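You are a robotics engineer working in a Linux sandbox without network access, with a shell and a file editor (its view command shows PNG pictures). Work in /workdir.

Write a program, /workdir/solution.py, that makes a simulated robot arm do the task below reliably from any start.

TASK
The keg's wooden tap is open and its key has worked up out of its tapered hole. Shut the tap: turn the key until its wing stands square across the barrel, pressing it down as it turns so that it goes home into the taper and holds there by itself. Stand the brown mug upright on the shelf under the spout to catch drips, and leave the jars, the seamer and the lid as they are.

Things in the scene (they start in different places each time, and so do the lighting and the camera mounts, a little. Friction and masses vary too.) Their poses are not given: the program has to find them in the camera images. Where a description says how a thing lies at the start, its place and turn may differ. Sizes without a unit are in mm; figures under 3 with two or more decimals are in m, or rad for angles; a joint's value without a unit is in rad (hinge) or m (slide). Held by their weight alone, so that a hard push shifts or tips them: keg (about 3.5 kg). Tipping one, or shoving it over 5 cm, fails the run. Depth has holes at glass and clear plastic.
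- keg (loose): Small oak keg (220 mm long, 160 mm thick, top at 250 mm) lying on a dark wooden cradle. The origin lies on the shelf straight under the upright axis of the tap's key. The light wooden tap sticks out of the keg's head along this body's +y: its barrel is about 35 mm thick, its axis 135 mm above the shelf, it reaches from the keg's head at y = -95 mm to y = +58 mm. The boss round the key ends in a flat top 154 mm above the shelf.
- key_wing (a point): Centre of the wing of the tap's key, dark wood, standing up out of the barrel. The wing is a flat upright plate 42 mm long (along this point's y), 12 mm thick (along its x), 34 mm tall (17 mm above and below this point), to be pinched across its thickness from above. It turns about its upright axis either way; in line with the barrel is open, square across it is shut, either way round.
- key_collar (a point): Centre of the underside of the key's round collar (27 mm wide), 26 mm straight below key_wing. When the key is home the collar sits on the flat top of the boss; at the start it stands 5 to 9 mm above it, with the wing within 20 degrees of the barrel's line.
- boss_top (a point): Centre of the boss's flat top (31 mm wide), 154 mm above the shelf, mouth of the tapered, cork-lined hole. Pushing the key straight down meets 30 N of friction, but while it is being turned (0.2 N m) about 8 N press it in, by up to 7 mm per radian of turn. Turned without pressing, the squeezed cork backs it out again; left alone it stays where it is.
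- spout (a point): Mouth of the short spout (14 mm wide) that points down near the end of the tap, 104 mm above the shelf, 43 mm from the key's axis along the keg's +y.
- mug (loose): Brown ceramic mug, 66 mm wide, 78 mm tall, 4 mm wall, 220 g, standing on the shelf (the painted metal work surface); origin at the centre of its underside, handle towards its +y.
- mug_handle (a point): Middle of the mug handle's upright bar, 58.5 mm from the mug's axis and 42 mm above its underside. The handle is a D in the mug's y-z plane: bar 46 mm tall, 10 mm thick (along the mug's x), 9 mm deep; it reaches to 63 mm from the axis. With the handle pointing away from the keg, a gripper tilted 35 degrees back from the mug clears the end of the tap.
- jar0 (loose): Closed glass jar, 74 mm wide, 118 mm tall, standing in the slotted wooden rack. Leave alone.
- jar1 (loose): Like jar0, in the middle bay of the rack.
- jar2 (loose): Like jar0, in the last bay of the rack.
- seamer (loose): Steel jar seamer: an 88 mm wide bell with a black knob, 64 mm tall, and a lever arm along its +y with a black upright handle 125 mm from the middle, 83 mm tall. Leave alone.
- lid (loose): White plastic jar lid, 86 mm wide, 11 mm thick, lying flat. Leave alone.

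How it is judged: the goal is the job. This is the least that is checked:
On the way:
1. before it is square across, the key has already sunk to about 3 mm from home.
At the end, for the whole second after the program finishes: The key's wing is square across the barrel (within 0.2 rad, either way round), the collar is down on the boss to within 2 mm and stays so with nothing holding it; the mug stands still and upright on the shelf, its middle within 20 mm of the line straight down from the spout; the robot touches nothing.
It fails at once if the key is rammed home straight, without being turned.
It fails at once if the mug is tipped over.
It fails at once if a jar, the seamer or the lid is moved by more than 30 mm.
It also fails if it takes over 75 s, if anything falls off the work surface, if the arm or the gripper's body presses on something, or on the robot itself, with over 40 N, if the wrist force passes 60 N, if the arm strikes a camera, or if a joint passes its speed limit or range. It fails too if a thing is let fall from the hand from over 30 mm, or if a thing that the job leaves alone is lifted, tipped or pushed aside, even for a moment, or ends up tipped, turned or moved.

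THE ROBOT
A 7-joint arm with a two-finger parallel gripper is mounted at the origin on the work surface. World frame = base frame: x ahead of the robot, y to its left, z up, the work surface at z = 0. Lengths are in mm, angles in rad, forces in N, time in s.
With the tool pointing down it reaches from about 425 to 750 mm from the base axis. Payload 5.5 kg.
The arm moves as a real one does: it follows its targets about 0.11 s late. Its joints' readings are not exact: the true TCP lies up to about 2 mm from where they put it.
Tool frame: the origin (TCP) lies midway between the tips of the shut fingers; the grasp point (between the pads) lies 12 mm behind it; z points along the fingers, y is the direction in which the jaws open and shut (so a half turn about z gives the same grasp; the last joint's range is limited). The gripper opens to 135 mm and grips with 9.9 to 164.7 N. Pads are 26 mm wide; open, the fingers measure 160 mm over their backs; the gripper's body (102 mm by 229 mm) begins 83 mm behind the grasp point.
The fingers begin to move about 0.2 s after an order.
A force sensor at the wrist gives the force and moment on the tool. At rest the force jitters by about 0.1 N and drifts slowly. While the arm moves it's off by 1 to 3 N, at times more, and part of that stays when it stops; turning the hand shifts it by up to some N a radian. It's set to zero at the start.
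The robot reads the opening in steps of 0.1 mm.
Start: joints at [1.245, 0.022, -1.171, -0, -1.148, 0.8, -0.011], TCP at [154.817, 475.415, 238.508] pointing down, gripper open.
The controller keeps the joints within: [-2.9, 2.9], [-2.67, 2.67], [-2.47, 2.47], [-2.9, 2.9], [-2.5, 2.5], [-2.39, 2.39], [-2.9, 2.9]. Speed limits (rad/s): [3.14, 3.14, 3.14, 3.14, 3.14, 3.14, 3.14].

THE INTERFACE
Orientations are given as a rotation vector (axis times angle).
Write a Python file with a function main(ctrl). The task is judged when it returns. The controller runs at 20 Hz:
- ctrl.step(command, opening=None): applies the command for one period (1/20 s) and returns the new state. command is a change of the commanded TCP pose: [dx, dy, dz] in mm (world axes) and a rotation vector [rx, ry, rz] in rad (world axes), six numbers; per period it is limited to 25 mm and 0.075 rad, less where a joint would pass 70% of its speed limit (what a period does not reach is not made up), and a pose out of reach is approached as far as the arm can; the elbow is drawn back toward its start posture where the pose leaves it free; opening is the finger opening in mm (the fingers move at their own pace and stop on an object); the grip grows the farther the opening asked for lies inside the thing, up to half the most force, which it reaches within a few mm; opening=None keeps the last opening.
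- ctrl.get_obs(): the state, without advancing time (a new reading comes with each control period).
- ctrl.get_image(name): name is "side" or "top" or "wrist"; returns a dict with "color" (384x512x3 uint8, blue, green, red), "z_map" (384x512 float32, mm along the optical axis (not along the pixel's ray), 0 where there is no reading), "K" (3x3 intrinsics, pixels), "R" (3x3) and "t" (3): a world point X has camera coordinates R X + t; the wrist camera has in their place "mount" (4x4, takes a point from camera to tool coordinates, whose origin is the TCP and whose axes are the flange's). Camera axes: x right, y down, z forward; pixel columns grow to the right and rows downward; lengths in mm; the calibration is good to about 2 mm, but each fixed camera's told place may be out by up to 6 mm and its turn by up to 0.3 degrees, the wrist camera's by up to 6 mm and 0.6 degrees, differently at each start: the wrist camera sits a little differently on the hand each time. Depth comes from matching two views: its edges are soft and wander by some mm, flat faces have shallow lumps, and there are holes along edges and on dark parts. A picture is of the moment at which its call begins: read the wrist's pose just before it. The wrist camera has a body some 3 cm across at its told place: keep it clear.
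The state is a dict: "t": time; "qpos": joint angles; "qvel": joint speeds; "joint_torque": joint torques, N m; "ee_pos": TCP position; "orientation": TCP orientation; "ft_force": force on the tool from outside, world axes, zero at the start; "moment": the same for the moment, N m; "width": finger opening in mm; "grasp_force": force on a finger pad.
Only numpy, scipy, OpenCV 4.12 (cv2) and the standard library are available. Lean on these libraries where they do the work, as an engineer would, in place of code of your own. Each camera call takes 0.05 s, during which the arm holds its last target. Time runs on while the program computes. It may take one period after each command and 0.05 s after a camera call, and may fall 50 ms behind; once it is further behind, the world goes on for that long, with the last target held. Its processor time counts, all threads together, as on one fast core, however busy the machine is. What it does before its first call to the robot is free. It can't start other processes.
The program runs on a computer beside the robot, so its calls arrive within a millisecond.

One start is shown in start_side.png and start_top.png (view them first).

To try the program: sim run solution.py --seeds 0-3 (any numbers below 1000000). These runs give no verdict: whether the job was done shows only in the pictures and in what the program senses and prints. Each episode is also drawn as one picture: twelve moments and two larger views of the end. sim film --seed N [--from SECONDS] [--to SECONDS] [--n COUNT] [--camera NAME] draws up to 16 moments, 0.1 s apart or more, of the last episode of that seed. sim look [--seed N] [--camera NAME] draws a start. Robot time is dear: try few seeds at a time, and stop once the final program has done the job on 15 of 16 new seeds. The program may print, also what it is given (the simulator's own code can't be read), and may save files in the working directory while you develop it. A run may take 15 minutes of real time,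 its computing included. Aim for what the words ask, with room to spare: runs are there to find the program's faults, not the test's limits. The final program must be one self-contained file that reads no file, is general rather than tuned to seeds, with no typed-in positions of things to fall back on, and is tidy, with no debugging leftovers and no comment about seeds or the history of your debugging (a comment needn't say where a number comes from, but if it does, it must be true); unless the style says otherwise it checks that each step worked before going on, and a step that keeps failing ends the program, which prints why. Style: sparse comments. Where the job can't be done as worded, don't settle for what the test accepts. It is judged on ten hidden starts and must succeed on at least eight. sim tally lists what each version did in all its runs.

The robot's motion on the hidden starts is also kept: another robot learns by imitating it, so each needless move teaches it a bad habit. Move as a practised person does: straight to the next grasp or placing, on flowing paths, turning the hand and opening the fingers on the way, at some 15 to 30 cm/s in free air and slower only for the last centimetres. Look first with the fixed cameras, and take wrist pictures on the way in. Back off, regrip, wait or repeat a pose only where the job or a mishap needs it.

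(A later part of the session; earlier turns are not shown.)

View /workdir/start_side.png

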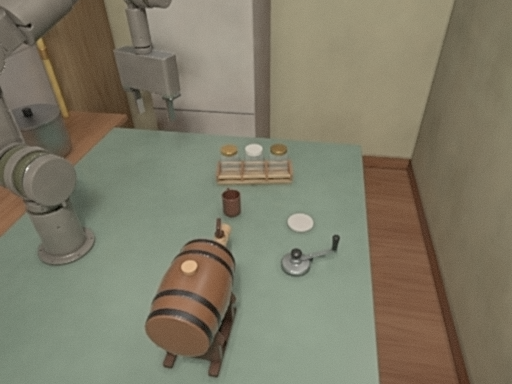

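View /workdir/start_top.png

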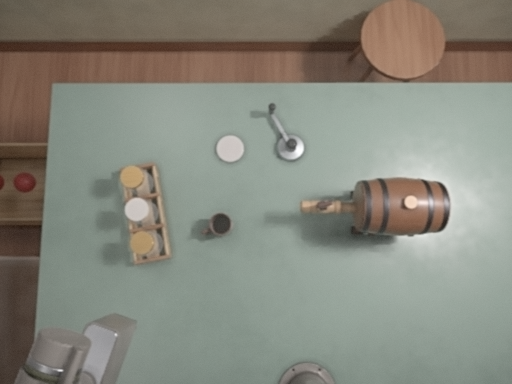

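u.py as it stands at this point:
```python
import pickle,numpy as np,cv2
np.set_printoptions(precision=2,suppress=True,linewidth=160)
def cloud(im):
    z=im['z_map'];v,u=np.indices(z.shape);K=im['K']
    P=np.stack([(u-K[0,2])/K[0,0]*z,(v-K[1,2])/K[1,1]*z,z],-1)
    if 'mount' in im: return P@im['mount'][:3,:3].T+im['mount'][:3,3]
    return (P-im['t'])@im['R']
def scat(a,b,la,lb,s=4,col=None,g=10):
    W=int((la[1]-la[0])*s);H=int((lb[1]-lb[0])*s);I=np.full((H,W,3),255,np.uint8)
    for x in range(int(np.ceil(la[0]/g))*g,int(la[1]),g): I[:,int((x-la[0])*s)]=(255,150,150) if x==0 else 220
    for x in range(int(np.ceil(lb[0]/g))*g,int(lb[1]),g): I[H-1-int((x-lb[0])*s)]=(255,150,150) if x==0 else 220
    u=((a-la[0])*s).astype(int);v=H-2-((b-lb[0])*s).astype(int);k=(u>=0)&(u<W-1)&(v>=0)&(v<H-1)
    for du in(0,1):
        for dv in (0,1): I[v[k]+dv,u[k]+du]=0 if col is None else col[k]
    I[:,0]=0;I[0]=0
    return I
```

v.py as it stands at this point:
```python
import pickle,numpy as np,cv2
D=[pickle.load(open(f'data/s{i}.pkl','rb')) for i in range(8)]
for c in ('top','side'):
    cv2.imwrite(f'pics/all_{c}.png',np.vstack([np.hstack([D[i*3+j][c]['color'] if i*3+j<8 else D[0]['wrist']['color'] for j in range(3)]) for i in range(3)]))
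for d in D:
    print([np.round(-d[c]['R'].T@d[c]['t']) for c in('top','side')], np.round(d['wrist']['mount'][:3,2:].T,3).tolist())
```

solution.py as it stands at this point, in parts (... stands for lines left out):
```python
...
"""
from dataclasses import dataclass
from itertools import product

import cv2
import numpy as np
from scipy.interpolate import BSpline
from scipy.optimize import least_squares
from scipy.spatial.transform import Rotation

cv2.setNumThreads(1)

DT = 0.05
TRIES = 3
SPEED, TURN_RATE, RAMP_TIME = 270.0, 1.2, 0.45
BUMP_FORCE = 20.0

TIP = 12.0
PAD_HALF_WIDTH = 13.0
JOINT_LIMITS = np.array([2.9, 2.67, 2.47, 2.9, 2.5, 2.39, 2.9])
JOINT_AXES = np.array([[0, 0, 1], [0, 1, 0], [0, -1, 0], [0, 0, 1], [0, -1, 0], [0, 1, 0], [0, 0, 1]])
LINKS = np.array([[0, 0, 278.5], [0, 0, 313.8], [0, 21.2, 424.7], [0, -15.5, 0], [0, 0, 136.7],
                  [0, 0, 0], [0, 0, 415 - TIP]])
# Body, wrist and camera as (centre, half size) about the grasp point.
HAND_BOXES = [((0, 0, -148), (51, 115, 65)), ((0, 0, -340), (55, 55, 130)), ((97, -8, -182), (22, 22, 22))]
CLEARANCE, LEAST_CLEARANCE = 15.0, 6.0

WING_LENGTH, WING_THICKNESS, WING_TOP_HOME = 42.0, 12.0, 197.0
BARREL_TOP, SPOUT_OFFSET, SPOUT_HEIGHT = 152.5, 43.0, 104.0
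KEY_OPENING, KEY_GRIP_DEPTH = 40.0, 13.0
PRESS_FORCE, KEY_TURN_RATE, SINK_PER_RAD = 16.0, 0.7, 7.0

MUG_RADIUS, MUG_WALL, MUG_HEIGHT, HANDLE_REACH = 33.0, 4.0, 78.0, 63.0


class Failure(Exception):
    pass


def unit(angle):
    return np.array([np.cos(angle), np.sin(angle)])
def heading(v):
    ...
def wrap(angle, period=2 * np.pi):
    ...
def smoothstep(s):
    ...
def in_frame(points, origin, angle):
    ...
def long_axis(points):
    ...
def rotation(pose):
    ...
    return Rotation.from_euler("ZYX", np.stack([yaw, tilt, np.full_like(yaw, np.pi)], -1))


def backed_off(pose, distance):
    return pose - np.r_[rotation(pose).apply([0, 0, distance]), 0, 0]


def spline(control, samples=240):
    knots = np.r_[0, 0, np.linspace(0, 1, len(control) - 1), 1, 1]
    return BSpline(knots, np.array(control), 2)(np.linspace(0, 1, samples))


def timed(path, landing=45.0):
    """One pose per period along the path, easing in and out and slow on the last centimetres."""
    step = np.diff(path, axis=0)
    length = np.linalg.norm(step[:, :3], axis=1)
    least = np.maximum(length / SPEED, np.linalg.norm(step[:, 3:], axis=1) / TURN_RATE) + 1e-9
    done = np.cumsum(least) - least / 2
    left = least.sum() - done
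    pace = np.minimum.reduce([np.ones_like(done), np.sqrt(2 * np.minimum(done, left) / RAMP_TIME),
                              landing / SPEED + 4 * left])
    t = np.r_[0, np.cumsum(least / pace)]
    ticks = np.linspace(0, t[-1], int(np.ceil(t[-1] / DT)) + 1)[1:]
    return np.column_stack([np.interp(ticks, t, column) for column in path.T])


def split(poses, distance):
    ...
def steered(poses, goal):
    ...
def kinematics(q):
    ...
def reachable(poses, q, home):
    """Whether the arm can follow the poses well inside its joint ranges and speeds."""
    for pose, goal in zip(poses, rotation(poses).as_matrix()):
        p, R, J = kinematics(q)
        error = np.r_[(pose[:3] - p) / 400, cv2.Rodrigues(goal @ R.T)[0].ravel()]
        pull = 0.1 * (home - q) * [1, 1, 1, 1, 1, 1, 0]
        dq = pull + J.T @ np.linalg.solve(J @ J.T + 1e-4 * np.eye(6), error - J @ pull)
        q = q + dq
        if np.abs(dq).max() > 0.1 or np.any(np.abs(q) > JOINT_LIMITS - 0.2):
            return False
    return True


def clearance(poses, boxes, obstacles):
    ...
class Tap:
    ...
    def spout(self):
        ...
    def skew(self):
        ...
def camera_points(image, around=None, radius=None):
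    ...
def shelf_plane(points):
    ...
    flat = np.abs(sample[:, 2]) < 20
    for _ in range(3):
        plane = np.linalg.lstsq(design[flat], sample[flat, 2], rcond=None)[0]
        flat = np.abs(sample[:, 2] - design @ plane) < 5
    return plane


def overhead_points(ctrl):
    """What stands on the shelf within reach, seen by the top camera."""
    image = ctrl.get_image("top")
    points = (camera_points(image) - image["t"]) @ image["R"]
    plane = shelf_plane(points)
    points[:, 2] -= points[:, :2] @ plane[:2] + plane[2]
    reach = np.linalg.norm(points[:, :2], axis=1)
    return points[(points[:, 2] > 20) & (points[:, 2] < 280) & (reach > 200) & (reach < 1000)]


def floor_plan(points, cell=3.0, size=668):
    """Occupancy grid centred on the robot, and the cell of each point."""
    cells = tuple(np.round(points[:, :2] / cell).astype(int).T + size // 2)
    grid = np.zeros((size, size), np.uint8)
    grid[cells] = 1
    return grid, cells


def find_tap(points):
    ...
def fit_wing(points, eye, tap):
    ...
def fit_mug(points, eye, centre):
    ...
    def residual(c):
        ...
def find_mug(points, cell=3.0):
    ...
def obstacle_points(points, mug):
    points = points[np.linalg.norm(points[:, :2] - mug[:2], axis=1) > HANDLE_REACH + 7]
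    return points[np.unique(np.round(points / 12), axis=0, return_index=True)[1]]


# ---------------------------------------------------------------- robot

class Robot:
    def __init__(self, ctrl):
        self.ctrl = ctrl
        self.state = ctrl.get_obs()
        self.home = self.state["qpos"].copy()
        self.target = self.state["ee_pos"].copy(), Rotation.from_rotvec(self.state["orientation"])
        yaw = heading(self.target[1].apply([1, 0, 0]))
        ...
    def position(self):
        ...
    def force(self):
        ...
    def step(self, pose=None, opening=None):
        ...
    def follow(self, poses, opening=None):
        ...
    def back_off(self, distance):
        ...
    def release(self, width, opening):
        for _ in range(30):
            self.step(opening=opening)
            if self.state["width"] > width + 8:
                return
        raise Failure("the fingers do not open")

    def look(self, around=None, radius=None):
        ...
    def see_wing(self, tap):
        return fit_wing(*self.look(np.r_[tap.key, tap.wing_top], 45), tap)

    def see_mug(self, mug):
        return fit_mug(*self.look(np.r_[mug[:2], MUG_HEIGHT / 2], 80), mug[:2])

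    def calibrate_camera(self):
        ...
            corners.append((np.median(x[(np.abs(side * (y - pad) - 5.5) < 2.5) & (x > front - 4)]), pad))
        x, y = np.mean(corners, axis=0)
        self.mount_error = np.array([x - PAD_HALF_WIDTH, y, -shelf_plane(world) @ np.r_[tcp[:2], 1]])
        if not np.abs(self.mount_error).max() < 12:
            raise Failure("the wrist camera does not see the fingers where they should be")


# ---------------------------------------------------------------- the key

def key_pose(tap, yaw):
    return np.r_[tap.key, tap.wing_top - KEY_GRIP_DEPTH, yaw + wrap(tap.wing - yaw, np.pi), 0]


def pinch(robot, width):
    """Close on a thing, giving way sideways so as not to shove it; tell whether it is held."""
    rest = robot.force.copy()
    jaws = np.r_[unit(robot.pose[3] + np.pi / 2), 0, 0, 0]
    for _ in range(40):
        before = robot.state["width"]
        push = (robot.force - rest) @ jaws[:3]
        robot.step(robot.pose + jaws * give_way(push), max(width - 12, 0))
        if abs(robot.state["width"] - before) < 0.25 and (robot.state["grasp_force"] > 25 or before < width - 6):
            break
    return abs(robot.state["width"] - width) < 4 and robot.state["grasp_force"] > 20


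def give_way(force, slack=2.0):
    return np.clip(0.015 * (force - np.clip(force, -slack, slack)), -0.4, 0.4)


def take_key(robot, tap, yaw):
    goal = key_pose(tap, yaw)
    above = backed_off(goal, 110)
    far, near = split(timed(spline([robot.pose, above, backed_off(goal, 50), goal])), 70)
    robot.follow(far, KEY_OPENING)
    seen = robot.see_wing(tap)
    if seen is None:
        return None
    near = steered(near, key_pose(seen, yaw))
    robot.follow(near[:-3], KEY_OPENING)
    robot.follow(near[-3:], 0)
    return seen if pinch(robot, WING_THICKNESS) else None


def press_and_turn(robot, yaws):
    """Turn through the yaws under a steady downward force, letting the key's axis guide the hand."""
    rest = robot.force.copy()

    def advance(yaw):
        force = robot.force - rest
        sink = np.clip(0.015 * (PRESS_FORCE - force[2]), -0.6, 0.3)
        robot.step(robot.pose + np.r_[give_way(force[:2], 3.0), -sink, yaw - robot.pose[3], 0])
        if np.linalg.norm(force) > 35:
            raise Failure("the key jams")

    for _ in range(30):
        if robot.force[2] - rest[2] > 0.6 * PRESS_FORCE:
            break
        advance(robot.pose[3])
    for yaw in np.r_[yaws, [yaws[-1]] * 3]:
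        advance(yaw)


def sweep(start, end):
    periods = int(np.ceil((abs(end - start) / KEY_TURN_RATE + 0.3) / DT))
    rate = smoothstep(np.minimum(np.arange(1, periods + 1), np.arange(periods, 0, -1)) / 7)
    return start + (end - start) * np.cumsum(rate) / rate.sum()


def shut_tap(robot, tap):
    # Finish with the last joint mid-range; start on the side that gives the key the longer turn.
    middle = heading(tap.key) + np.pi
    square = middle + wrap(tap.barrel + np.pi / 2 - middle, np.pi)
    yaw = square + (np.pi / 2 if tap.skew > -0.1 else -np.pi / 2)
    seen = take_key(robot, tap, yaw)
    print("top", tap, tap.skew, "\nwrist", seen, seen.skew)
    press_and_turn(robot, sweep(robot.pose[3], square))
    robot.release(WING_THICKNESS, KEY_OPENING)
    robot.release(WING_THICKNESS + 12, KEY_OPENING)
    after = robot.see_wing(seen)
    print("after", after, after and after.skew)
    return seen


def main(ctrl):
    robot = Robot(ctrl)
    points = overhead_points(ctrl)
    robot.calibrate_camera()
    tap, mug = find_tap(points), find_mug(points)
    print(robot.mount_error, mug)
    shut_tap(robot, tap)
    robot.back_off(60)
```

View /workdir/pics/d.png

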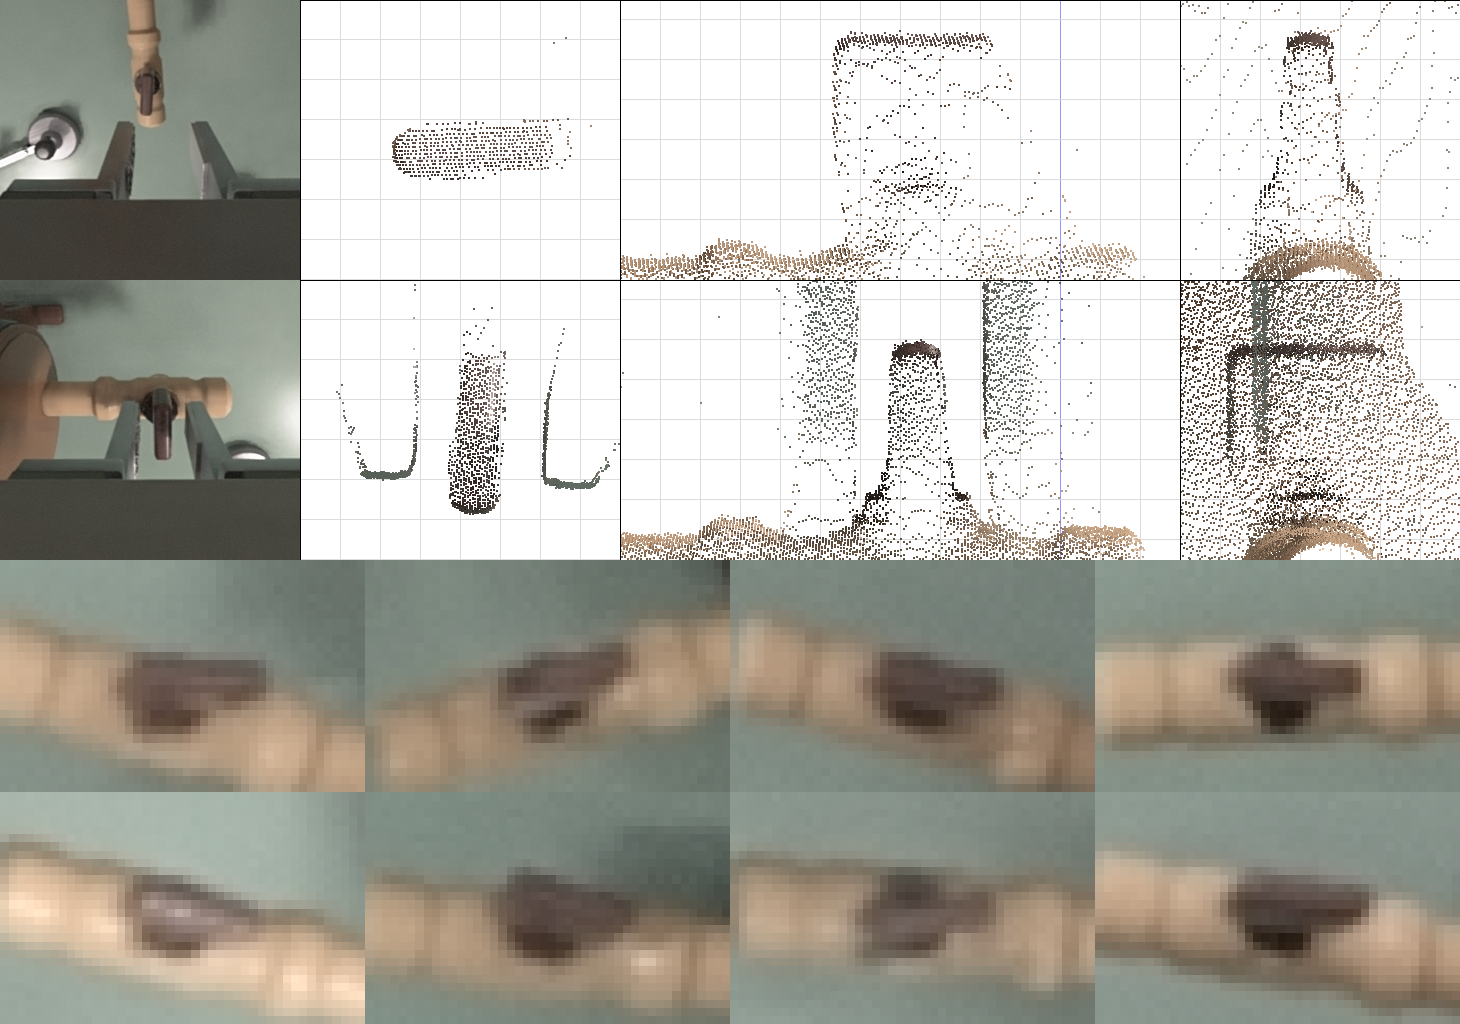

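```bash
cd /workdir; python3 - <<'E'
s=open('solution.py').read()
s=s[:s.index('# ---------------------------------------------------------------- the key')]
s=s.replace("from scipy.optimize","from scipy.ndimage import uniform_filter1d\nfrom scipy.optimize")
s=s.replace("270.0, 1.2, 0.45","270.0, 1.2, 0.3")
s=s.replace('''    ticks = np.linspace(0, t[-1], int(np.ceil(t[-1] / DT)) + 1)[1:]
    return np.column_stack([np.interp(ticks, t, column) for column in path.T])''','''    periods = int(np.ceil(t[-1] / DT))
    ticks = np.arange(-1, periods + 3) * t[-1] / periods
    poses = np.column_stack([np.interp(ticks, t, column) for column in path.T])
    return uniform_filter1d(poses, 5, axis=0, mode="nearest")''')
s=s.replace('''landing / SPEED + 4 * left])''','''landing / SPEED + 3.5 * left])''')
s=s.replace("PRESS_FORCE, KEY_TURN_RATE, SINK_PER_RAD = 16.0, 0.7, 7.0","PRESS_FORCE, KEY_TURN_RATE, SINK_PER_RAD = 14.0, 0.75, 7.0")
s=s.replace("BARREL_TOP, SPOUT_OFFSET, SPOUT_HEIGHT = 152.5, 43.0, 104.0","SPOUT_OFFSET, SPOUT_HEIGHT = 43.0, 104.0")
s=s.replace('''33.0, 4.0, 78.0, 63.0
''','''33.0, 4.0, 78.0, 63.0
MUG_BOXES = [((0, 0, -39), (30, 30, 39)), ((45, 0, -42), (18, 6, 30))]
''')
s=s.replace('''        return fit_wing(*self.look(np.r_[tap.key, tap.wing_top], 45), tap)
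''','''        points, eye = self.look(np.r_[tap.key, tap.wing_top], 45)
        hand = self.position
        across = in_frame(points, hand[:2], self.pose[3])[1]
        not_finger = (points[:, 2] < hand[2] - TIP - 8) | (np.abs(across) < self.state["width"] / 2 - 4)
        return fit_wing(points[not_finger], eye, tap)
''')
s=s.replace('''        return fit_mug(*self.look(np.r_[mug[:2], MUG_HEIGHT / 2], 80), mug[:2])''','''        points, eye = self.look(np.r_[mug[:2], MUG_HEIGHT / 2], 80)
        beyond_fingers = (points - self.position) @ rotation(self.pose).apply([0, 0, 1]) > TIP + 5
        return fit_mug(points[beyond_fingers], eye, mug[:2])''')
s=s.replace('''            if self.state["width"] > width + 8:
                return
        raise Failure("the fingers do not open")
''','''            if self.state["width"] > min(width + 18, opening - 2):
                return
        raise Failure("the fingers do not open")

    def pinch(self, landing, width):
        """Close while finishing the approach, giving way sideways; tell whether the thing is held."""
        shut = max(width - 12, 0)
        self.follow(landing[:-2])
        self.follow(landing[-2:], shut)
        rest, jaws = self.force.copy(), np.r_[unit(self.pose[3] + np.pi / 2), 0, 0, 0]
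        for _ in range(30):
            before = self.state["width"]
            self.step(self.pose + jaws * give_way((self.force - rest) @ jaws[:3]), shut)
            if before - self.state["width"] < 0.5 and (self.state["grasp_force"] > 25 or before < width - 6):
                break
        return abs(self.state["width"] - width) < 4 and self.state["grasp_force"] > 25
''')
s=s.replace('''class Robot:''','''def give_way(force, slack=2.0):
    return np.clip(0.02 * (force - np.clip(force, -slack, slack)), -0.4, 0.4)


class Robot:''')
s+='''# ---------------------------------------------------------------- the key

def key_pose(tap, yaw):
    return np.r_[tap.key, tap.wing_top - KEY_GRIP_DEPTH, yaw + wrap(tap.wing - yaw, np.pi), 0]


def take_key(robot, tap, yaw):
    """Come down on the wing, correcting from a wrist picture; return the tap as seen, if held."""
    goal = key_pose(tap, yaw)
    lead_in = backed_off(goal, 100)
    toward = robot.pose[:2] - goal[:2]
    lead_in[:2] += toward * min(0.5, 150 / (np.linalg.norm(toward) + 1e-6))
    control = [robot.pose, lead_in, backed_off(goal, 95), backed_off(goal, 40), goal]
    far, near = split(timed(spline(control)), 70)
    robot.follow(far, KEY_OPENING)
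    seen = robot.see_wing(tap)
    if seen is None:
        return None
    if robot.pinch(steered(near, key_pose(seen, yaw)), WING_THICKNESS):
        return seen
    robot.release(robot.state["width"], KEY_OPENING)
    robot.back_off(70)
    return None


def sweep(start, end):
    periods = int(np.ceil((abs(end - start) / KEY_TURN_RATE + 0.3) / DT))
    rate = smoothstep(np.minimum(np.arange(1, periods + 1), np.arange(periods, 0, -1)) / 7)
    return start + (end - start) * np.cumsum(rate) / rate.sum()


def turn_key(robot, square, gap):
    """Turn the key square under a steady press, letting its axis guide the hand sideways."""
    rest, start = robot.force.copy(), robot.position[2]

    def advance(yaw):
        force, turn = robot.force - rest, yaw - robot.pose[3]
        if np.linalg.norm(force) > 35:
            raise Failure("the key jams")
        sink = np.clip(0.018 * (PRESS_FORCE - force[2]), -0.6, 0.3)
        if start - robot.position[2] < gap - 0.8:
            sink += SINK_PER_RAD * abs(turn)
        robot.step(robot.pose + np.r_[give_way(force[:2], 3.0), -sink, turn, 0])

    for _ in range(40):
        advance(robot.pose[3])
        if robot.force[2] - rest[2] > 0.4 * PRESS_FORCE:
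            break
    else:
        raise Failure("the fingers slide down the key's wing")
    # Where the way to square is too short to sink the key, win more by first turning back.
    way = square - robot.pose[3]
    back = np.sign(way) * ((gap + 0.5) / SINK_PER_RAD - abs(way)) / 2
    for goal in ([robot.pose[3] - back] if back * way > 0 else []) + [square]:
        for yaw in sweep(robot.pose[3], goal):
            advance(yaw)


def shut_tap(robot, tap):
    # Finish with the last joint mid-range; start on the side that gives the key the longer turn.
    middle = heading(tap.key) + np.pi
    square = middle + wrap(tap.barrel + np.pi / 2 - middle, np.pi)
    yaw = square + (np.pi / 2 if tap.skew > -0.05 else -np.pi / 2)
    for _ in range(TRIES):
        held = take_key(robot, tap, yaw)
        if held is None:
            why = "the key's wing could not be found and gripped"
            continue
        print("DBG top", tap.key, np.degrees([tap.barrel, tap.skew]), "wrist", held.key, np.degrees(held.skew).round(1), held.wing_top.round(1), robot.position.round(1))
        turn_key(robot, square, held.wing_top - WING_TOP_HOME)
        print("DBG end", robot.position.round(1))
        robot.release(WING_THICKNESS, KEY_OPENING)
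        tap, yaw = robot.see_wing(held), square
        if tap is None:
            tap, why = Tap(held.key, held.barrel, square, WING_TOP_HOME), "the key is not seen after the turn"
        else:
            gap, askew = tap.wing_top - WING_TOP_HOME, abs(wrap(tap.skew - np.pi / 2, np.pi))
            print("DBG after", tap.key, gap.round(2), askew.round(3))
            if gap < 1.7 and askew < 0.12:
                return tap
            why = f"the key stands {gap:.1f} mm proud and {askew:.2f} rad from square"
        robot.back_off(70)
    raise Failure(why)


# ---------------------------------------------------------------- the mug

@dataclass
class Grasp:
    radius: float
    height: float
    bearing: float  # of the hand, seen from the mug, relative to the handle
    lean: float
    camera_inward: bool
    width: float
    opening: float

    def hand(self, mug):
        bearing = mug[..., 3] + self.bearing
        return np.stack([mug[..., 0] + self.radius * np.cos(bearing), mug[..., 1] + self.radius * np.sin(bearing),
                         mug[..., 2] + self.height, bearing + np.pi * self.camera_inward,
                         np.full_like(bearing, -self.lean if self.camera_inward else self.lean)], -1)

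    @property
    def boxes(self):
        return HAND_BOXES + [((0, 0, -36), (PAD_HALF_WIDTH, self.opening / 2 + 13, 48))]


# Pinch the handle, or, leaning far enough to pass under the tap, hold the body from the other side.
GRASPS = ([Grasp(60, 46, 0, lean, inward, 10, 40) for lean in (0.42, 0.6) for inward in (True, False)]
          + [Grasp(0, 50, np.pi + offset, 0.96, True, 2 * MUG_RADIUS, 100) for offset in (-0.7, -0.35, 0, 0.35, 0.7)])


def approach_path(start, goal):
    hover = backed_off(goal, 150)
    hover[2] = max(hover[2], min(start[2], 200))
    out = [backed_off(start, 45), backed_off(start, 45) + 0.15 * (hover - start)]
    out[1][2] = max(out[0][2] + 20, out[1][2])
    return timed(spline([start, *out, hover, backed_off(goal, 70), goal]))


def carry_path(mug, place):
    """Mug poses: lift, turn on the way, and glide in low under the spout."""
    progress = [(0, 0, 0), (0, 16, 0), (0.08, 30, 0.15), (0.55, 28, 0.95), (0.85, 11, 1), (1, 10, 1), (1, 2, 1)]
    return spline([np.r_[mug[:2] + along * (place[:2] - mug[:2]), lift, mug[3] + turned * (place[3] - mug[3])]
                   for along, lift, turned in progress])


def mug_options(robot, tap, mug):
    """Every grasp and final heading, those with the least turning of the hand first."""
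    options = []
    for grasp, swing in product(GRASPS, (0, -0.35, 0.35, -0.7, 0.7)):
        ends = []
        for spot, handle in (mug[:2], mug[3]), (tap.spout, tap.barrel + swing - grasp.bearing):
            pose = np.r_[spot, 0, handle]
            yaw, middle = grasp.hand(pose)[3], heading(spot) + np.pi
            pose[3] += middle + wrap(yaw - middle) - yaw
            ends.append(pose)
        effort = (0.6 * abs(grasp.hand(ends[0])[3] - robot.pose[3]) + abs(ends[1][3] - ends[0][3])
                  + 1.2 * grasp.lean + 0.6 * abs(swing))
        options.append((effort, grasp, *ends))
    return [option[1:] for option in sorted(options, key=lambda option: option[0])]


def plan_mug(robot, tap, mug, obstacles):
    spout = np.array([np.r_[tap.spout, z] for z in (SPOUT_HEIGHT, SPOUT_HEIGHT + 15)])
    obstacles = np.vstack([obstacles, spout])

    def room(grasp, pick, place, need):
        """The least clearance of a plan, given up on as soon as it is below what is needed."""
        least = clearance(grasp.hand(np.array([pick, place])), grasp.boxes, obstacles)
        if least < need:
            return 0
        approach, path = approach_path(robot.pose, grasp.hand(pick)), carry_path(pick, place)
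        outside = approach[np.linalg.norm(approach[:, :3] - robot.pose[:3], axis=1) > 60]
        least = min(least, clearance(np.vstack([outside[::2], grasp.hand(path[::10])]), grasp.boxes, obstacles),
                    clearance(np.c_[path[::10], np.zeros(len(path[::10]))], MUG_BOXES, obstacles) + 5)
        poses = np.vstack([approach, timed(grasp.hand(path))])
        return least if least >= need and reachable(poses, robot.state["qpos"], robot.home) else 0

    options = mug_options(robot, tap, mug)
    for need in CLEARANCES:
        for option in options:
            if room(*option, need):
                print("DBG plan", option, np.round(room(*option, need)) if 0 else need)
                return option
    raise Failure("there is no room to bring the mug under the spout")


def set_down(robot):
    """Lower the mug until the shelf takes its weight."""
    rest = robot.force[2]
    for _ in range(16):
        robot.step(robot.pose - [0, 0, 0.5, 0, 0])
        if robot.force[2] - rest > 2.0:
            return
    raise Failure("the mug does not meet the shelf")


def place_mug(robot, tap, mug, obstacles):
    for _ in range(TRIES):
        grasp, pick, place = plan_mug(robot, tap, mug, obstacles)
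        far, near = split(approach_path(robot.pose, grasp.hand(pick)), 95)
        robot.follow(far[:len(far) // 3])
        robot.follow(far[len(far) // 3:], grasp.opening)
        seen = robot.see_mug(mug)
        print("DBG mug", mug, seen)
        if seen is None:
            why = "the wrist camera does not find the mug"
            continue
        mug = np.r_[seen[:3], pick[3] + wrap(seen[3] - pick[3])]
        if robot.pinch(steered(near, grasp.hand(mug)), grasp.width):
            mug[:2] += robot.pose[:2] - grasp.hand(mug)[:2]
            robot.follow(timed(grasp.hand(carry_path(mug, place)), landing=20))
            if abs(robot.state["width"] - grasp.width) > 4:
                raise Failure("the mug slipped out of the fingers")
            set_down(robot)
            mug = place
        robot.release(robot.state["width"], grasp.opening)
        robot.back_off(75)
        mug = robot.see_mug(mug)
        if mug is None:
            raise Failure("the mug is not seen standing where it was let go")
        miss = np.linalg.norm(mug[:2] - tap.spout)
        print("DBG miss", miss.round(1), mug, place)
        if miss < 12:
            return
        why = f"the mug stands {miss:.0f} mm from under the spout"
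    raise Failure(why)


def main(ctrl):
    try:
        robot = Robot(ctrl)
        points = overhead_points(ctrl)
        robot.calibrate_camera()
        rough, mug = find_tap(points), find_mug(points)
        obstacles = obstacle_points(points, mug)
        tap = shut_tap(robot, rough)
        # The key, now known from close up, gives the top camera's error.
        shift = tap.key - rough.key
        place_mug(robot, tap, mug + np.r_[shift, 0, 0], obstacles + np.r_[shift, 0])
        print("The tap is shut and the mug stands under the spout.")
    except Failure as failure:
        print(f"Stopped: {failure}.")
'''
s=s.replace("CLEARANCE, LEAST_CLEARANCE = 15.0, 6.0","CLEARANCES = (20.0, 14.0, 8.0)")
open('solution.py','w').write(s)
E
cat > t2.py <<'E'
from u import *
import solution as S,time
from scipy.spatial.transform import Rotation as Ro
class F:
    def __init__(s,d): s.d=d
    def get_obs(s): return s.d['obs']
    def get_image(s,n): return s.d[n]
def ik(poses,q,home):
    Q=[]
    for pose,goal in zip(poses,S.rotation(poses).as_matrix()):
        p,R,J=S.kinematics(q);e=np.r_[(pose[:3]-p)/400,cv2.Rodrigues(goal@R.T)[0].ravel()]
        pull=0.1*(home-q)*[1,1,1,1,1,1,0];q=q+pull+J.T@np.linalg.solve(J@J.T+1e-4*np.eye(6),e-J@pull);Q.append(q)
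    return np.array(Q)
def setup(i):
    d=pickle.load(open(f'data/s{i}.pkl','rb'));c=F(d)
    r=S.Robot(c);P=S.overhead_points(c);tap=S.find_tap(P);mug=S.find_mug(P);ob=S.obstacle_points(P,mug)
    g=np.r_[tap.key,184,tap.barrel+np.pi/2,0];q=ik(np.linspace(r.pose,g,80),r.home,r.home)[-1];r.pose=g;r.state=dict(r.state,qpos=q)
    return r,tap,mug,ob
if __name__=='__main__':
  for i in range(8):
    r,tap,mug,ob=setup(i);t=time.process_time();g,a,b=S.plan_mug(r,tap,mug,ob);t=time.process_time()-t
    A=S.approach_path(r.pose,g.hand(a));C=S.timed(g.hand(S.carry_path(a,b)));Q=ik(np.vstack([A,C]),r.state['qpos'],r.home)
    print(i,round(t,2),len(A)/20,len(C)/20,Q.min(0),Q.max(0))
E
python3 t2.py
```

```text
Traceback (most recent call last):
  File "/workdir/t2.py", line 21, in <module>
    r,tap,mug,ob=setup(i);t=time.process_time();g,a,b=S.plan_mug(r,tap,mug,ob);t=time.process_time()-t
                                                      ~~~~~~~~~~^^^^^^^^^^^^^^
  File "/workdir/solution.py", line 562, in plan_mug
    raise Failure("there is no room to bring the mug under the spout")
solution.Failure: there is no room to bring the mug under the spout
```

```bash
cd /workdir; python3 - <<'E'
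s=open('solution.py').read()
a=s.index('def overhead_points');b=s.index('def floor_plan')
s=s[:a]+'''def overhead_points(ctrl):
    """What stands on the shelf, seen by the top camera, and which of those points lie on no depth edge."""
    image = ctrl.get_image("top")
    points = (camera_points(image) - image["t"]) @ image["R"]
    plane = shelf_plane(points)
    points[:, 2] -= points[:, :2] @ plane[:2] + plane[2]
    depth = image["z_map"]
    solid = (cv2.morphologyEx(depth, cv2.MORPH_GRADIENT, np.ones((3, 3))) < 45)[depth != 0]
    reach = np.linalg.norm(points[:, :2], axis=1)
    keep = (points[:, 2] > 20) & (points[:, 2] < 280) & (reach > 200) & (reach < 1000)
    return points[keep], solid[keep]


'''+s[b:]
s=s.replace("points = overhead_points(ctrl)","points, solid = overhead_points(ctrl)").replace("obstacle_points(points, mug)\n        tap","obstacle_points(points[solid], mug)\n        tap")
s=s.replace('''    spout = np.array([np.r_[tap.spout, z] for z in (SPOUT_HEIGHT, SPOUT_HEIGHT + 15)])
    obstacles = np.vstack([obstacles, spout])
''','''    # The top camera sees neither the spout nor the underside of the tap's end.
    end = [np.r_[tap.key + TAP_END * unit(tap.barrel) + across * unit(tap.barrel + np.pi / 2), TAP_HEIGHT + up]
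           for across, up in TAP_RADIUS * unit(np.arange(8) * np.pi / 4).T]
    obstacles = np.vstack([obstacles, end, np.r_[tap.spout, SPOUT_HEIGHT]])
''')
s=s.replace("SPOUT_OFFSET, SPOUT_HEIGHT = 43.0, 104.0","TAP_END, TAP_HEIGHT, TAP_RADIUS, SPOUT_OFFSET, SPOUT_HEIGHT = 58.0, 135.0, 17.5, 43.0, 104.0")
s=s.replace('option, np.round(room(*option, need)) if 0 else need','option, need')
open('solution.py','w').write(s)
E
sed -i 's/P=S.overhead_points(c)/P,so=S.overhead_points(c)/; s/obstacle_points(P,/obstacle_points(P[so],/' t2.py
cat > t3.py <<'E'
from t2 import *
for i in range(8):
    r,tap,mug,ob=setup(i);print('seed',i)
    for g,a,b in S.mug_options(r,tap,mug)[:6]:
        A=S.approach_path(r.pose,g.hand(a));P=S.carry_path(a,b);C=S.timed(g.hand(P));O=A[np.linalg.norm(A[:,:3]-r.pose[:3],axis=1)>60]
        print(g.radius,g.lean,round(g.bearing,1),g.camera_inward,round(b[3]-a[3],1),np.array([S.clearance(x,g.boxes,ob) for x in (O,C[:1],C,C[-1:])]),round(S.clearance(np.c_[P,0*P[:,0]],S.MUG_BOXES,ob)),S.reachable(np.vstack([A,C]),r.state['qpos'],r.home))
E
python3 t3.py; python3 t2.py
```

```text
seed 0
60 0.42 0 True 0.0 [19.61 88.12 35.97 35.97] 49 True
60 0.42 0 False 0.0 [20.55 21.53 21.53 35.97] 49 True
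60 0.6 0 True 0.0 [19.21 58.65 53.47 53.47] 49 True
60 0.6 0 False 0.0 [ 0.    0.    0.   53.47] 49 True
60 0.42 0 True -0.3 [19.61 88.12 33.96 33.96] 49 True
60 0.42 0 False -0.3 [20.55 21.53 21.53 33.96] 49 True
seed 1
60 0.42 0 True 1.3 [21.05 22.67 22.67 36.87] 25 False
0 0.96 2.4 True -0.1 [19.67 36.95 28.84 28.84] 25 True
60 0.42 0 True 1.7 [21.05 22.67 22.67 36.65] 25 False
60 0.6 0 True 1.3 [21.51 24.21 24.21 53.2 ] 25 False
0 0.96 2.4 True -0.4 [19.67 36.95 28.11 28.11] 25 True
60 0.42 0 True 2.0 [21.05 22.67 22.67 36.45] 25 False
seed 2
0 0.96 2.8 True 0.1 [18.5  59.55  7.31  7.31] 39 False
0 0.96 2.4 True 0.1 [18.35 41.46 20.1  24.02] 39 False
0 0.96 3.1 True 0.1 [17.71 51.82 21.15 21.15] 39 False
0 0.96 2.4 True 0.5 [18.35 41.45  7.31  7.31] 40 False
0 0.96 2.8 True 0.5 [18.5  59.54 21.15 21.15] 40 False
0 0.96 2.4 True 0.8 [18.35 41.45 21.15 21.15] 40 False
seed 3
60 0.42 0 False -0.4 [19.59 78.89 38.83 38.83] 53 True
60 0.42 0 False -0.7 [19.59 78.88 39.56 39.56] 53 True
60 0.6 0 False -0.4 [19.7  78.91 56.17 56.17] 53 True
60 0.42 0 False -1.1 [19.59 78.88 37.91 37.91] 54 True
60 0.6 0 False -0.7 [19.7  78.9  56.88 56.88] 53 True
60 0.6 0 False -1.1 [19.7  78.91 55.22 55.22] 54 True
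seed 4
0 0.96 3.1 True -0.1 [10.13 10.13 10.13 27.  ] 52 False
0 0.96 3.5 True -0.1 [ 0.    0.    0.   28.08] 52 False
0 0.96 3.8 True -0.1 [ 0.    0.    0.   28.45] 52 True
0 0.96 2.8 True 0.3 [20.55 49.29 26.98 27.  ] 53 False
0 0.96 3.1 True 0.3 [10.13 10.13 10.13 28.08] 53 False
0 0.96 3.5 True 0.3 [ 0.    0.    0.   28.45] 53 False
seed 5
60 0.42 0 False -0.1 [26.11 74.04 39.21 39.21] 48 True
60 0.42 0 False -0.4 [26.11 74.04 25.19 25.19] 41 True
60 0.6 0 False -0.1 [26.09 58.2  40.51 40.51] 48 True
60 0.42 0 False -0.8 [26.11 74.04 20.68 23.26] 30 True
60 0.6 0 False -0.4 [26.09 58.2  26.03 26.03] 41 True
60 0.6 0 False -0.8 [26.09 58.2  17.59 17.59] 30 True
seed 6
0 0.96 3.5 True 0.1 [24.45 62.66 29.6  29.63] 41 False
0 0.96 3.1 True 0.1 [25.16 90.42 27.47 27.49] 41 False
0 0.96 3.8 True 0.1 [24.29 59.07 30.83 30.87] 41 True
0 0.96 2.8 True 0.4 [25.32 97.3  27.48 27.49] 39 False
0 0.96 3.1 True 0.4 [25.16 90.42 29.6  29.63] 39 False
0 0.96 3.5 True 0.4 [24.45 62.67 30.83 30.87] 39 False
seed 7
60 0.42 0 False -0.7 [22.84 23.8  23.8  39.14] 44 True
60 0.42 0 False -1.1 [22.84 23.81 23.81 37.07] 45 True
60 0.6 0 False -0.7 [22.75 24.54 24.54 56.55] 44 True
60 0.42 0 False -1.4 [22.84 23.8  23.8  36.26] 46 True
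60 0.6 0 False -1.1 [22.75 24.53 24.53 54.47] 45 True
0 0.96 3.8 True 0.3 [ 0.    0.    0.   26.76] 45 False
DBG plan (Grasp(radius=60, height=46, bearing=0, lean=0.42, camera_inward=False, width=10, opening=40), array([455.56, 239.71,   0.  ,   1.26]), array([ 581.38, -106.85,    0.  ,    1.27])) 20.0
0 0.14 3.1 2.1 [-0.26  0.03 -1.23 -0.37 -1.11  0.7   0.04] [ 0.77  0.71 -0.66 -0.   -0.89  1.23  2.59]
DBG plan (Grasp(radius=0, height=50, bearing=2.441592653589793, lean=0.96, camera_inward=True, width=66.0, opening=100), array([578.32, 241.99,   0.  ,  -0.17]), array([595.7 ,  20.72,   0.  ,  -0.25])) 14.0
1 0.45 3.1 1.55 [-0.04  0.28 -1.81 -0.96 -1.03  0.38 -1.12] [ 1.17  0.62 -0.68 -0.   -0.91  1.27 -0.32]
DBG plan (Grasp(radius=0, height=50, bearing=3.491592653589793, lean=0.96, camera_inward=True, width=66.0, opening=100), array([551.46, 167.53,   0.  ,  -1.94]), array([550.55,  17.18,   0.  ,  -2.17])) 14.0
2 0.24 2.95 1.3 [-0.06  0.12 -1.22 -0.71 -1.08  0.73 -0.94] [ 0.85  1.09 -0.33  0.01 -0.51  1.85  0.2 ]
DBG plan (Grasp(radius=60, height=46, bearing=0, lean=0.42, camera_inward=False, width=10, opening=40), array([424.63, 258.64,   0.  ,   2.69]), array([530.18,   3.13,   0.  ,   2.32])) 14.0
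3 0.39 2.75 1.7 [-0.09 -0.41 -1.9  -0.42 -1.25  0.27 -0.14] [ 1.21  0.1  -1.19  0.   -1.08  0.76  1.63]
Traceback (most recent call last):
  File "/workdir/t2.py", line 21, in <module>
    r,tap,mug,ob=setup(i);t=time.process_time();g,a,b=S.plan_mug(r,tap,mug,ob);t=time.process_time()-t
                                                      ~~~~~~~~~~^^^^^^^^^^^^^^
  File "/workdir/solution.py", line 567, in plan_mug
    raise Failure("there is no room to bring the mug under the spout")
solution.Failure: there is no room to bring the mug under the spout
```

```bash
cd /workdir; cat > t3.py <<'E'
from t2 import *
for i in (1,2,4,6):
    r,tap,mug,ob=setup(i);print('seed',i)
    for g,a,b in S.mug_options(r,tap,mug)[:6]:
        A=S.approach_path(r.pose,g.hand(a));P=S.carry_path(a,b);C=S.timed(g.hand(P))
        Q=ik(np.vstack([A,C]),r.state['qpos'],r.home);d=abs(np.diff(Q,axis=0))
        print(g.radius,g.lean,round(g.bearing,1),g.camera_inward,round(b[3]-a[3],1),d.max(0),d.max(1).argmax(),len(A),abs(Q).max(0),Q[len(A)])
E
python3 t3.py
```

```text
seed 1
60 0.42 0 True 1.3 [0.02 0.63 1.1  0.04 0.54 0.23 0.06] 26 45 [0.42 1.34 1.03 0.31 0.99 2.28 0.84] [ 0.23  1.08 -0.38  0.18 -0.52  1.54  0.46]
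0 0.96 2.4 True -0.1 [0.04 0.02 0.04 0.03 0.01 0.04 0.03] 40 62 [1.17 0.62 1.81 0.96 1.03 1.27 1.12] [ 1.06  0.59 -1.39 -0.87 -0.96  0.64 -1.03]
60 0.42 0 True 1.7 [0.02 0.63 1.1  0.04 0.54 0.23 0.06] 26 45 [0.51 1.34 1.1  0.37 0.99 2.28 1.08] [ 0.23  1.08 -0.38  0.18 -0.52  1.54  0.46]
60 0.6 0 True 1.3 [1.14 2.   3.91 1.65 3.25 2.22 1.63] 25 46 [0.86 1.94 3.82 1.79 2.99 4.86 1.4 ] [ 0.21  1.4  -0.06  0.26 -0.13  2.1   0.48]
0 0.96 2.4 True -0.4 [0.04 0.02 0.04 0.03 0.01 0.04 0.03] 40 62 [1.17 0.65 1.39 0.87 1.01 1.27 1.12] [ 1.06  0.59 -1.39 -0.87 -0.96  0.64 -1.03]
60 0.42 0 True 2.0 [0.02 0.63 1.1  0.04 0.54 0.23 0.06] 26 45 [0.58 1.34 1.38 0.41 0.99 2.28 1.33] [ 0.23  1.08 -0.38  0.18 -0.52  1.54  0.46]
seed 2
0 0.96 2.8 True 0.1 [0.17 1.6  2.85 0.59 2.6  1.89 0.67] 28 50 [0.54 2.09 2.7  0.57 2.51 4.31 0.71] [ 0.49  1.52 -0.06 -0.46 -0.1   2.34 -0.57]
0 0.96 2.4 True 0.1 [0.17 1.48 2.36 1.13 3.58 2.23 1.14] 36 48 [0.51 2.47 2.22 0.83 3.46 3.08 0.9 ] [ 0.36  1.33 -0.43 -0.14  0.25  2.58 -0.16]
0 0.96 3.1 True 0.1 [0.09 0.77 1.42 0.34 1.27 0.62 0.44] 34 55 [0.66 1.55 1.35 0.67 1.13 3.   0.86] [ 0.66  1.2  -0.47 -0.58 -0.61  1.66 -0.73]
0 0.96 2.4 True 0.5 [0.17 1.48 2.36 1.13 3.58 2.23 1.14] 36 48 [0.51 2.47 2.22 0.83 3.46 3.08 0.9 ] [ 0.36  1.33 -0.43 -0.14  0.25  2.58 -0.16]
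0 0.96 2.8 True 0.5 [0.17 1.6  2.85 0.59 2.6  1.89 0.67] 28 50 [0.6  2.09 2.7  0.67 2.51 4.31 0.83] [ 0.49  1.52 -0.06 -0.46 -0.1   2.33 -0.57]
0 0.96 2.4 True 0.8 [0.17 1.48 2.36 1.13 3.58 2.23 1.14] 36 48 [0.59 2.47 2.22 0.83 3.46 3.08 0.9 ] [ 0.36  1.33 -0.43 -0.14  0.25  2.58 -0.16]
seed 4
0 0.96 3.1 True -0.1 [0.04 0.56 1.23 0.08 1.39 0.75 0.09] 33 56 [0.56 1.82 1.32 0.44 1.16 3.18 0.55] [ 0.55  1.16 -0.59 -0.13 -0.15  2.19 -0.15]
0 0.96 3.5 True -0.1 [0.05 0.44 0.71 0.14 0.75 0.78 0.16] 40 58 [0.75 1.79 1.32 0.57 1.14 3.07 0.7 ] [ 0.72  1.17 -0.49 -0.35 -0.68  1.71 -0.44]
0 0.96 3.8 True -0.1 [0.04 0.04 0.05 0.04 0.05 0.06 0.04] 42 59 [0.91 1.2  1.32 0.67 1.14 2.02 0.81] [ 0.88  1.01 -0.72 -0.51 -0.84  1.4  -0.63]
0 0.96 2.8 True 0.3 [0.09 0.79 1.47 0.12 2.92 1.92 0.13] 37 54 [0.46 1.91 1.43 0.44 2.83 4.48 0.55] [ 0.4   1.26 -0.35  0.12 -0.56  1.93  0.14]
0 0.96 3.1 True 0.3 [0.04 0.56 1.23 0.08 1.39 0.75 0.09] 33 56 [0.56 1.82 1.32 0.57 1.16 3.18 0.7 ] [ 0.55  1.16 -0.59 -0.13 -0.15  2.19 -0.15]
0 0.96 3.5 True 0.3 [0.05 0.44 0.71 0.14 0.75 0.78 0.16] 40 58 [0.75 1.79 1.32 0.67 1.14 3.07 0.8 ] [ 0.72  1.17 -0.49 -0.35 -0.68  1.71 -0.44]
seed 6
0 0.96 3.5 True 0.1 [0.03 0.07 0.06 0.05 0.1  0.1  0.05] 28 51 [0.68 1.31 1.5  0.52 1.23 2.26 0.65] [ 0.67  1.06 -0.65 -0.44 -0.8   1.51 -0.54]
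0 0.96 3.1 True 0.1 [0.04 0.45 0.66 0.11 0.64 0.57 0.12] 27 48 [0.51 1.67 1.5  0.39 1.23 2.95 0.47] [ 0.5   1.18 -0.46 -0.26 -0.66  1.77 -0.32]
0 0.96 3.8 True 0.1 [0.03 0.05 0.05 0.04 0.03 0.04 0.04] 63 55 [0.87 1.01 1.5  0.62 1.23 1.66 0.78] [ 0.82  0.89 -0.91 -0.57 -0.94  1.2  -0.69]
0 0.96 2.8 True 0.4 [0.02 0.8  1.49 0.05 1.07 0.96 0.06] 28 47 [0.46 2.18 1.5  0.39 1.22 3.23 0.47] [ 0.34  1.23 -0.38 -0.03 -0.6   1.89 -0.03]
0 0.96 3.1 True 0.4 [0.04 0.45 0.66 0.11 0.64 0.57 0.12] 27 48 [0.63 1.67 1.5  0.52 1.23 2.95 0.62] [ 0.5   1.18 -0.46 -0.26 -0.66  1.77 -0.32]
0 0.96 3.5 True 0.4 [0.03 0.07 0.09 0.05 0.1  0.1  0.05] 28 51 [0.79 1.31 1.5  0.62 1.23 2.26 0.73] [ 0.67  1.06 -0.65 -0.44 -0.8   1.51 -0.54]
```

```bash
cd /workdir; python3 - <<'E'
s=open('solution.py').read()
s=s.replace('''    hover = backed_off(goal, 150)
    hover[2] = max(hover[2], min(start[2], 200))
    out = [backed_off(start, 45), backed_off(start, 45) + 0.15 * (hover - start)]
    out[1][2] = max(out[0][2] + 20, out[1][2])
    return timed(spline([start, *out, hover, backed_off(goal, 70), goal]))
''','''    """Out of the last grasp, across, and down on to the mug."""
    hover, clear = raised(goal, 160), raised(start, 50)
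    leaving = raised(start, 70) + 0.2 * (hover - start) * [1, 1, 0, 1, 1]
    return timed(spline([start, clear, leaving, hover, raised(goal, 60), goal]))
''')
s=s.replace('''def spline(''','''def raised(pose, distance):
    """The pose drawn back along a line steeper than the fingers."""
    return np.r_[backed_off(pose * [1, 1, 1, 1, 0.4], distance)[:3], pose[3:]]


def spline(''')
s=s.replace("for lean in (0.42, 0.6)","for lean in (0.33, 0.5)")
s=s.replace("np.abs(dq).max() > 0.1 or","np.abs(dq).max() > 0.09 or")
s=s.replace("robot.pose[:3], axis=1) > 60]","robot.pose[:3], axis=1) > 75]")
s=s.replace("(20.0, 14.0, 8.0)","(18.0, 12.0, 7.0)")
open('solution.py','w').write(s)
E
python3 t2.py
cat > t4.py <<'E'
from t2 import *
import sys,io,contextlib,collections
def job(i):
    rng=np.random.default_rng(i);r,tap,mug,ob=setup(i);res=[]
    while len(res)<25:
        m=np.r_[rng.uniform(370,610),rng.uniform(140,330),0,rng.uniform(-np.pi,np.pi)]
        d=np.linalg.norm(ob[:,:2]-m[:2],axis=1);dh=np.linalg.norm(ob[:,:2]-m[:2]-55*S.unit(m[3]),axis=1)
        if d.min()<85 or dh.min()<40 or np.linalg.norm(m[:2]-tap.spout)<130: continue
        f=io.StringIO();t=time.process_time()
        try:
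            with contextlib.redirect_stdout(f): g,a,b=S.plan_mug(r,tap,m,ob)
            res.append((g.radius,g.lean,f.getvalue().split()[-1],time.process_time()-t,abs(b[3]-a[3])))
        except S.Failure: res.append((-1,0,'F',time.process_time()-t,0));print('fail',i,m,d.min(),tap.spout)
    return res
import multiprocessing as M
R=sum(M.Pool(4).map(job,range(8)),[])
print(collections.Counter(x[:3] for x in R),np.percentile([x[3] for x in R],[50,90,100]),np.percentile([x[4] for x in R],[50,90,100]))
E
OMP_NUM_THREADS=1 python3 t4.py
```

```text
DBG plan (Grasp(radius=60, height=46, bearing=0, lean=0.33, camera_inward=True, width=10, opening=40), array([455.56, 239.71,   0.  ,   1.26]), array([ 581.38, -106.85,    0.  ,    1.27])) 18.0
0 0.12 3.0 2.1 [-0.26  0.25 -1.17 -0.3  -1.07  0.71 -1.12] [ 0.72  0.55 -0.81  0.   -0.96  1.12  0.04]
DBG plan (Grasp(radius=60, height=46, bearing=0, lean=0.33, camera_inward=True, width=10, opening=40), array([578.32, 241.99,   0.  ,  -0.17]), array([595.7 ,  20.72,   0.  ,   1.49])) 18.0
1 0.14 2.3 2.3 [-0.04  0.31 -1.14 -0.3  -0.99  0.72 -1.13] [ 0.47  1.01 -0.25  0.15 -0.48  1.7   0.47]
DBG plan (Grasp(radius=0, height=50, bearing=3.491592653589793, lean=0.96, camera_inward=True, width=66.0, opening=100), array([551.46, 167.53,   0.  ,  -1.94]), array([550.55,  17.18,   0.  ,  -2.17])) 12.0
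2 0.29 2.9 1.3 [-0.06  0.12 -1.22 -0.72 -1.08  0.73 -0.95] [ 0.83  0.96 -0.44  0.01 -0.68  1.68  0.2 ]
DBG plan (Grasp(radius=60, height=46, bearing=0, lean=0.33, camera_inward=False, width=10, opening=40), array([424.63, 258.64,   0.  ,   2.69]), array([530.18,   3.13,   0.  ,   1.97])) 18.0
3 0.12 2.7 1.75 [-0.09 -0.32 -1.84 -0.33 -1.23  0.34 -0.14] [ 1.04  0.1  -1.18  0.   -1.06  0.77  1.78]
DBG plan (Grasp(radius=0, height=50, bearing=2.441592653589793, lean=0.96, camera_inward=True, width=66.0, opening=100), array([450.09, 237.81,   0.  ,  -2.48]), array([504.39, -49.52,   0.  ,  -1.48])) 18.0
4 0.12 2.55 1.95 [-0.19  0.01 -1.32 -0.57 -1.14  0.68 -0.7 ] [ 0.48  1.23 -0.19  0.42 -0.42  2.17  0.52]
DBG plan (Grasp(radius=60, height=46, bearing=0, lean=0.33, camera_inward=False, width=10, opening=40), array([386.15, 214.65,   0.  ,   2.23]), array([634.08, -69.17,   0.  ,   1.78])) 18.0
5 0.11 3.05 2.15 [-0.18 -0.23 -1.73 -0.33 -1.23  0.46 -0.05] [ 1.03  0.4  -0.89  0.   -0.94  0.92  1.94]
DBG plan (Grasp(radius=0, height=50, bearing=3.491592653589793, lean=0.96, camera_inward=True, width=66.0, opening=100), array([471.88, 165.21,   0.  ,  -2.43]), array([431.55,  28.11,   0.  ,  -2.34])) 12.0
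6 0.26 2.45 1.3 [-0.05 -0.19 -1.5  -0.52 -1.23  0.62 -0.63] [ 0.68  1.09 -0.39  0.   -0.66  1.84  0.03]
DBG plan (Grasp(radius=60, height=46, bearing=0, lean=0.33, camera_inward=False, width=10, opening=40), array([440.75, 313.89,   0.  ,   2.84]), array([603.23, -95.18,   0.  ,   1.76])) 18.0
7 0.11 3.2 2.3 [-0.24 -0.26 -1.77 -0.33 -1.2   0.34 -0.08] [ 1.06  0.32 -0.97  0.   -0.98  0.88  1.83]
fail 5 [474.39 325.1    0.     2.5 ] 140.66372490418902 [634.08 -69.17]
fail 2 [527.78 246.83   0.    -2.2 ] 136.36078034215276 [550.55  17.18]
fail 2 [521.96 323.81   0.     1.15] 99.23644371657856 [550.55  17.18]
fail 2 [492.66 309.33   0.     1.73] 105.77286432705898 [550.55  17.18]
fail 2 [475.16 309.53   0.     0.71] 101.50654794155933 [550.55  17.18]
fail 2 [479.54 310.57   0.     2.11] 101.23893236854988 [550.55  17.18]
fail 7 [502.84 329.15   0.     1.84] 117.15529709691127 [603.23 -95.18]
fail 7 [492.35 300.96   0.     0.88] 144.0638943280678 [603.23 -95.18]
Counter({(60, 0.33, '18.0'): 133, (0, 0.96, '18.0'): 30, (60, 0.33, '12.0'): 15, (0, 0.96, '12.0'): 9, (-1, 0, 'F'): 8, (60, 0.5, '18.0'): 2, (60, 0.33, '7.0'): 2, (0, 0.96, '7.0'): 1}) [0.05 0.28 2.01] [0.8  2.32 3.99]
```

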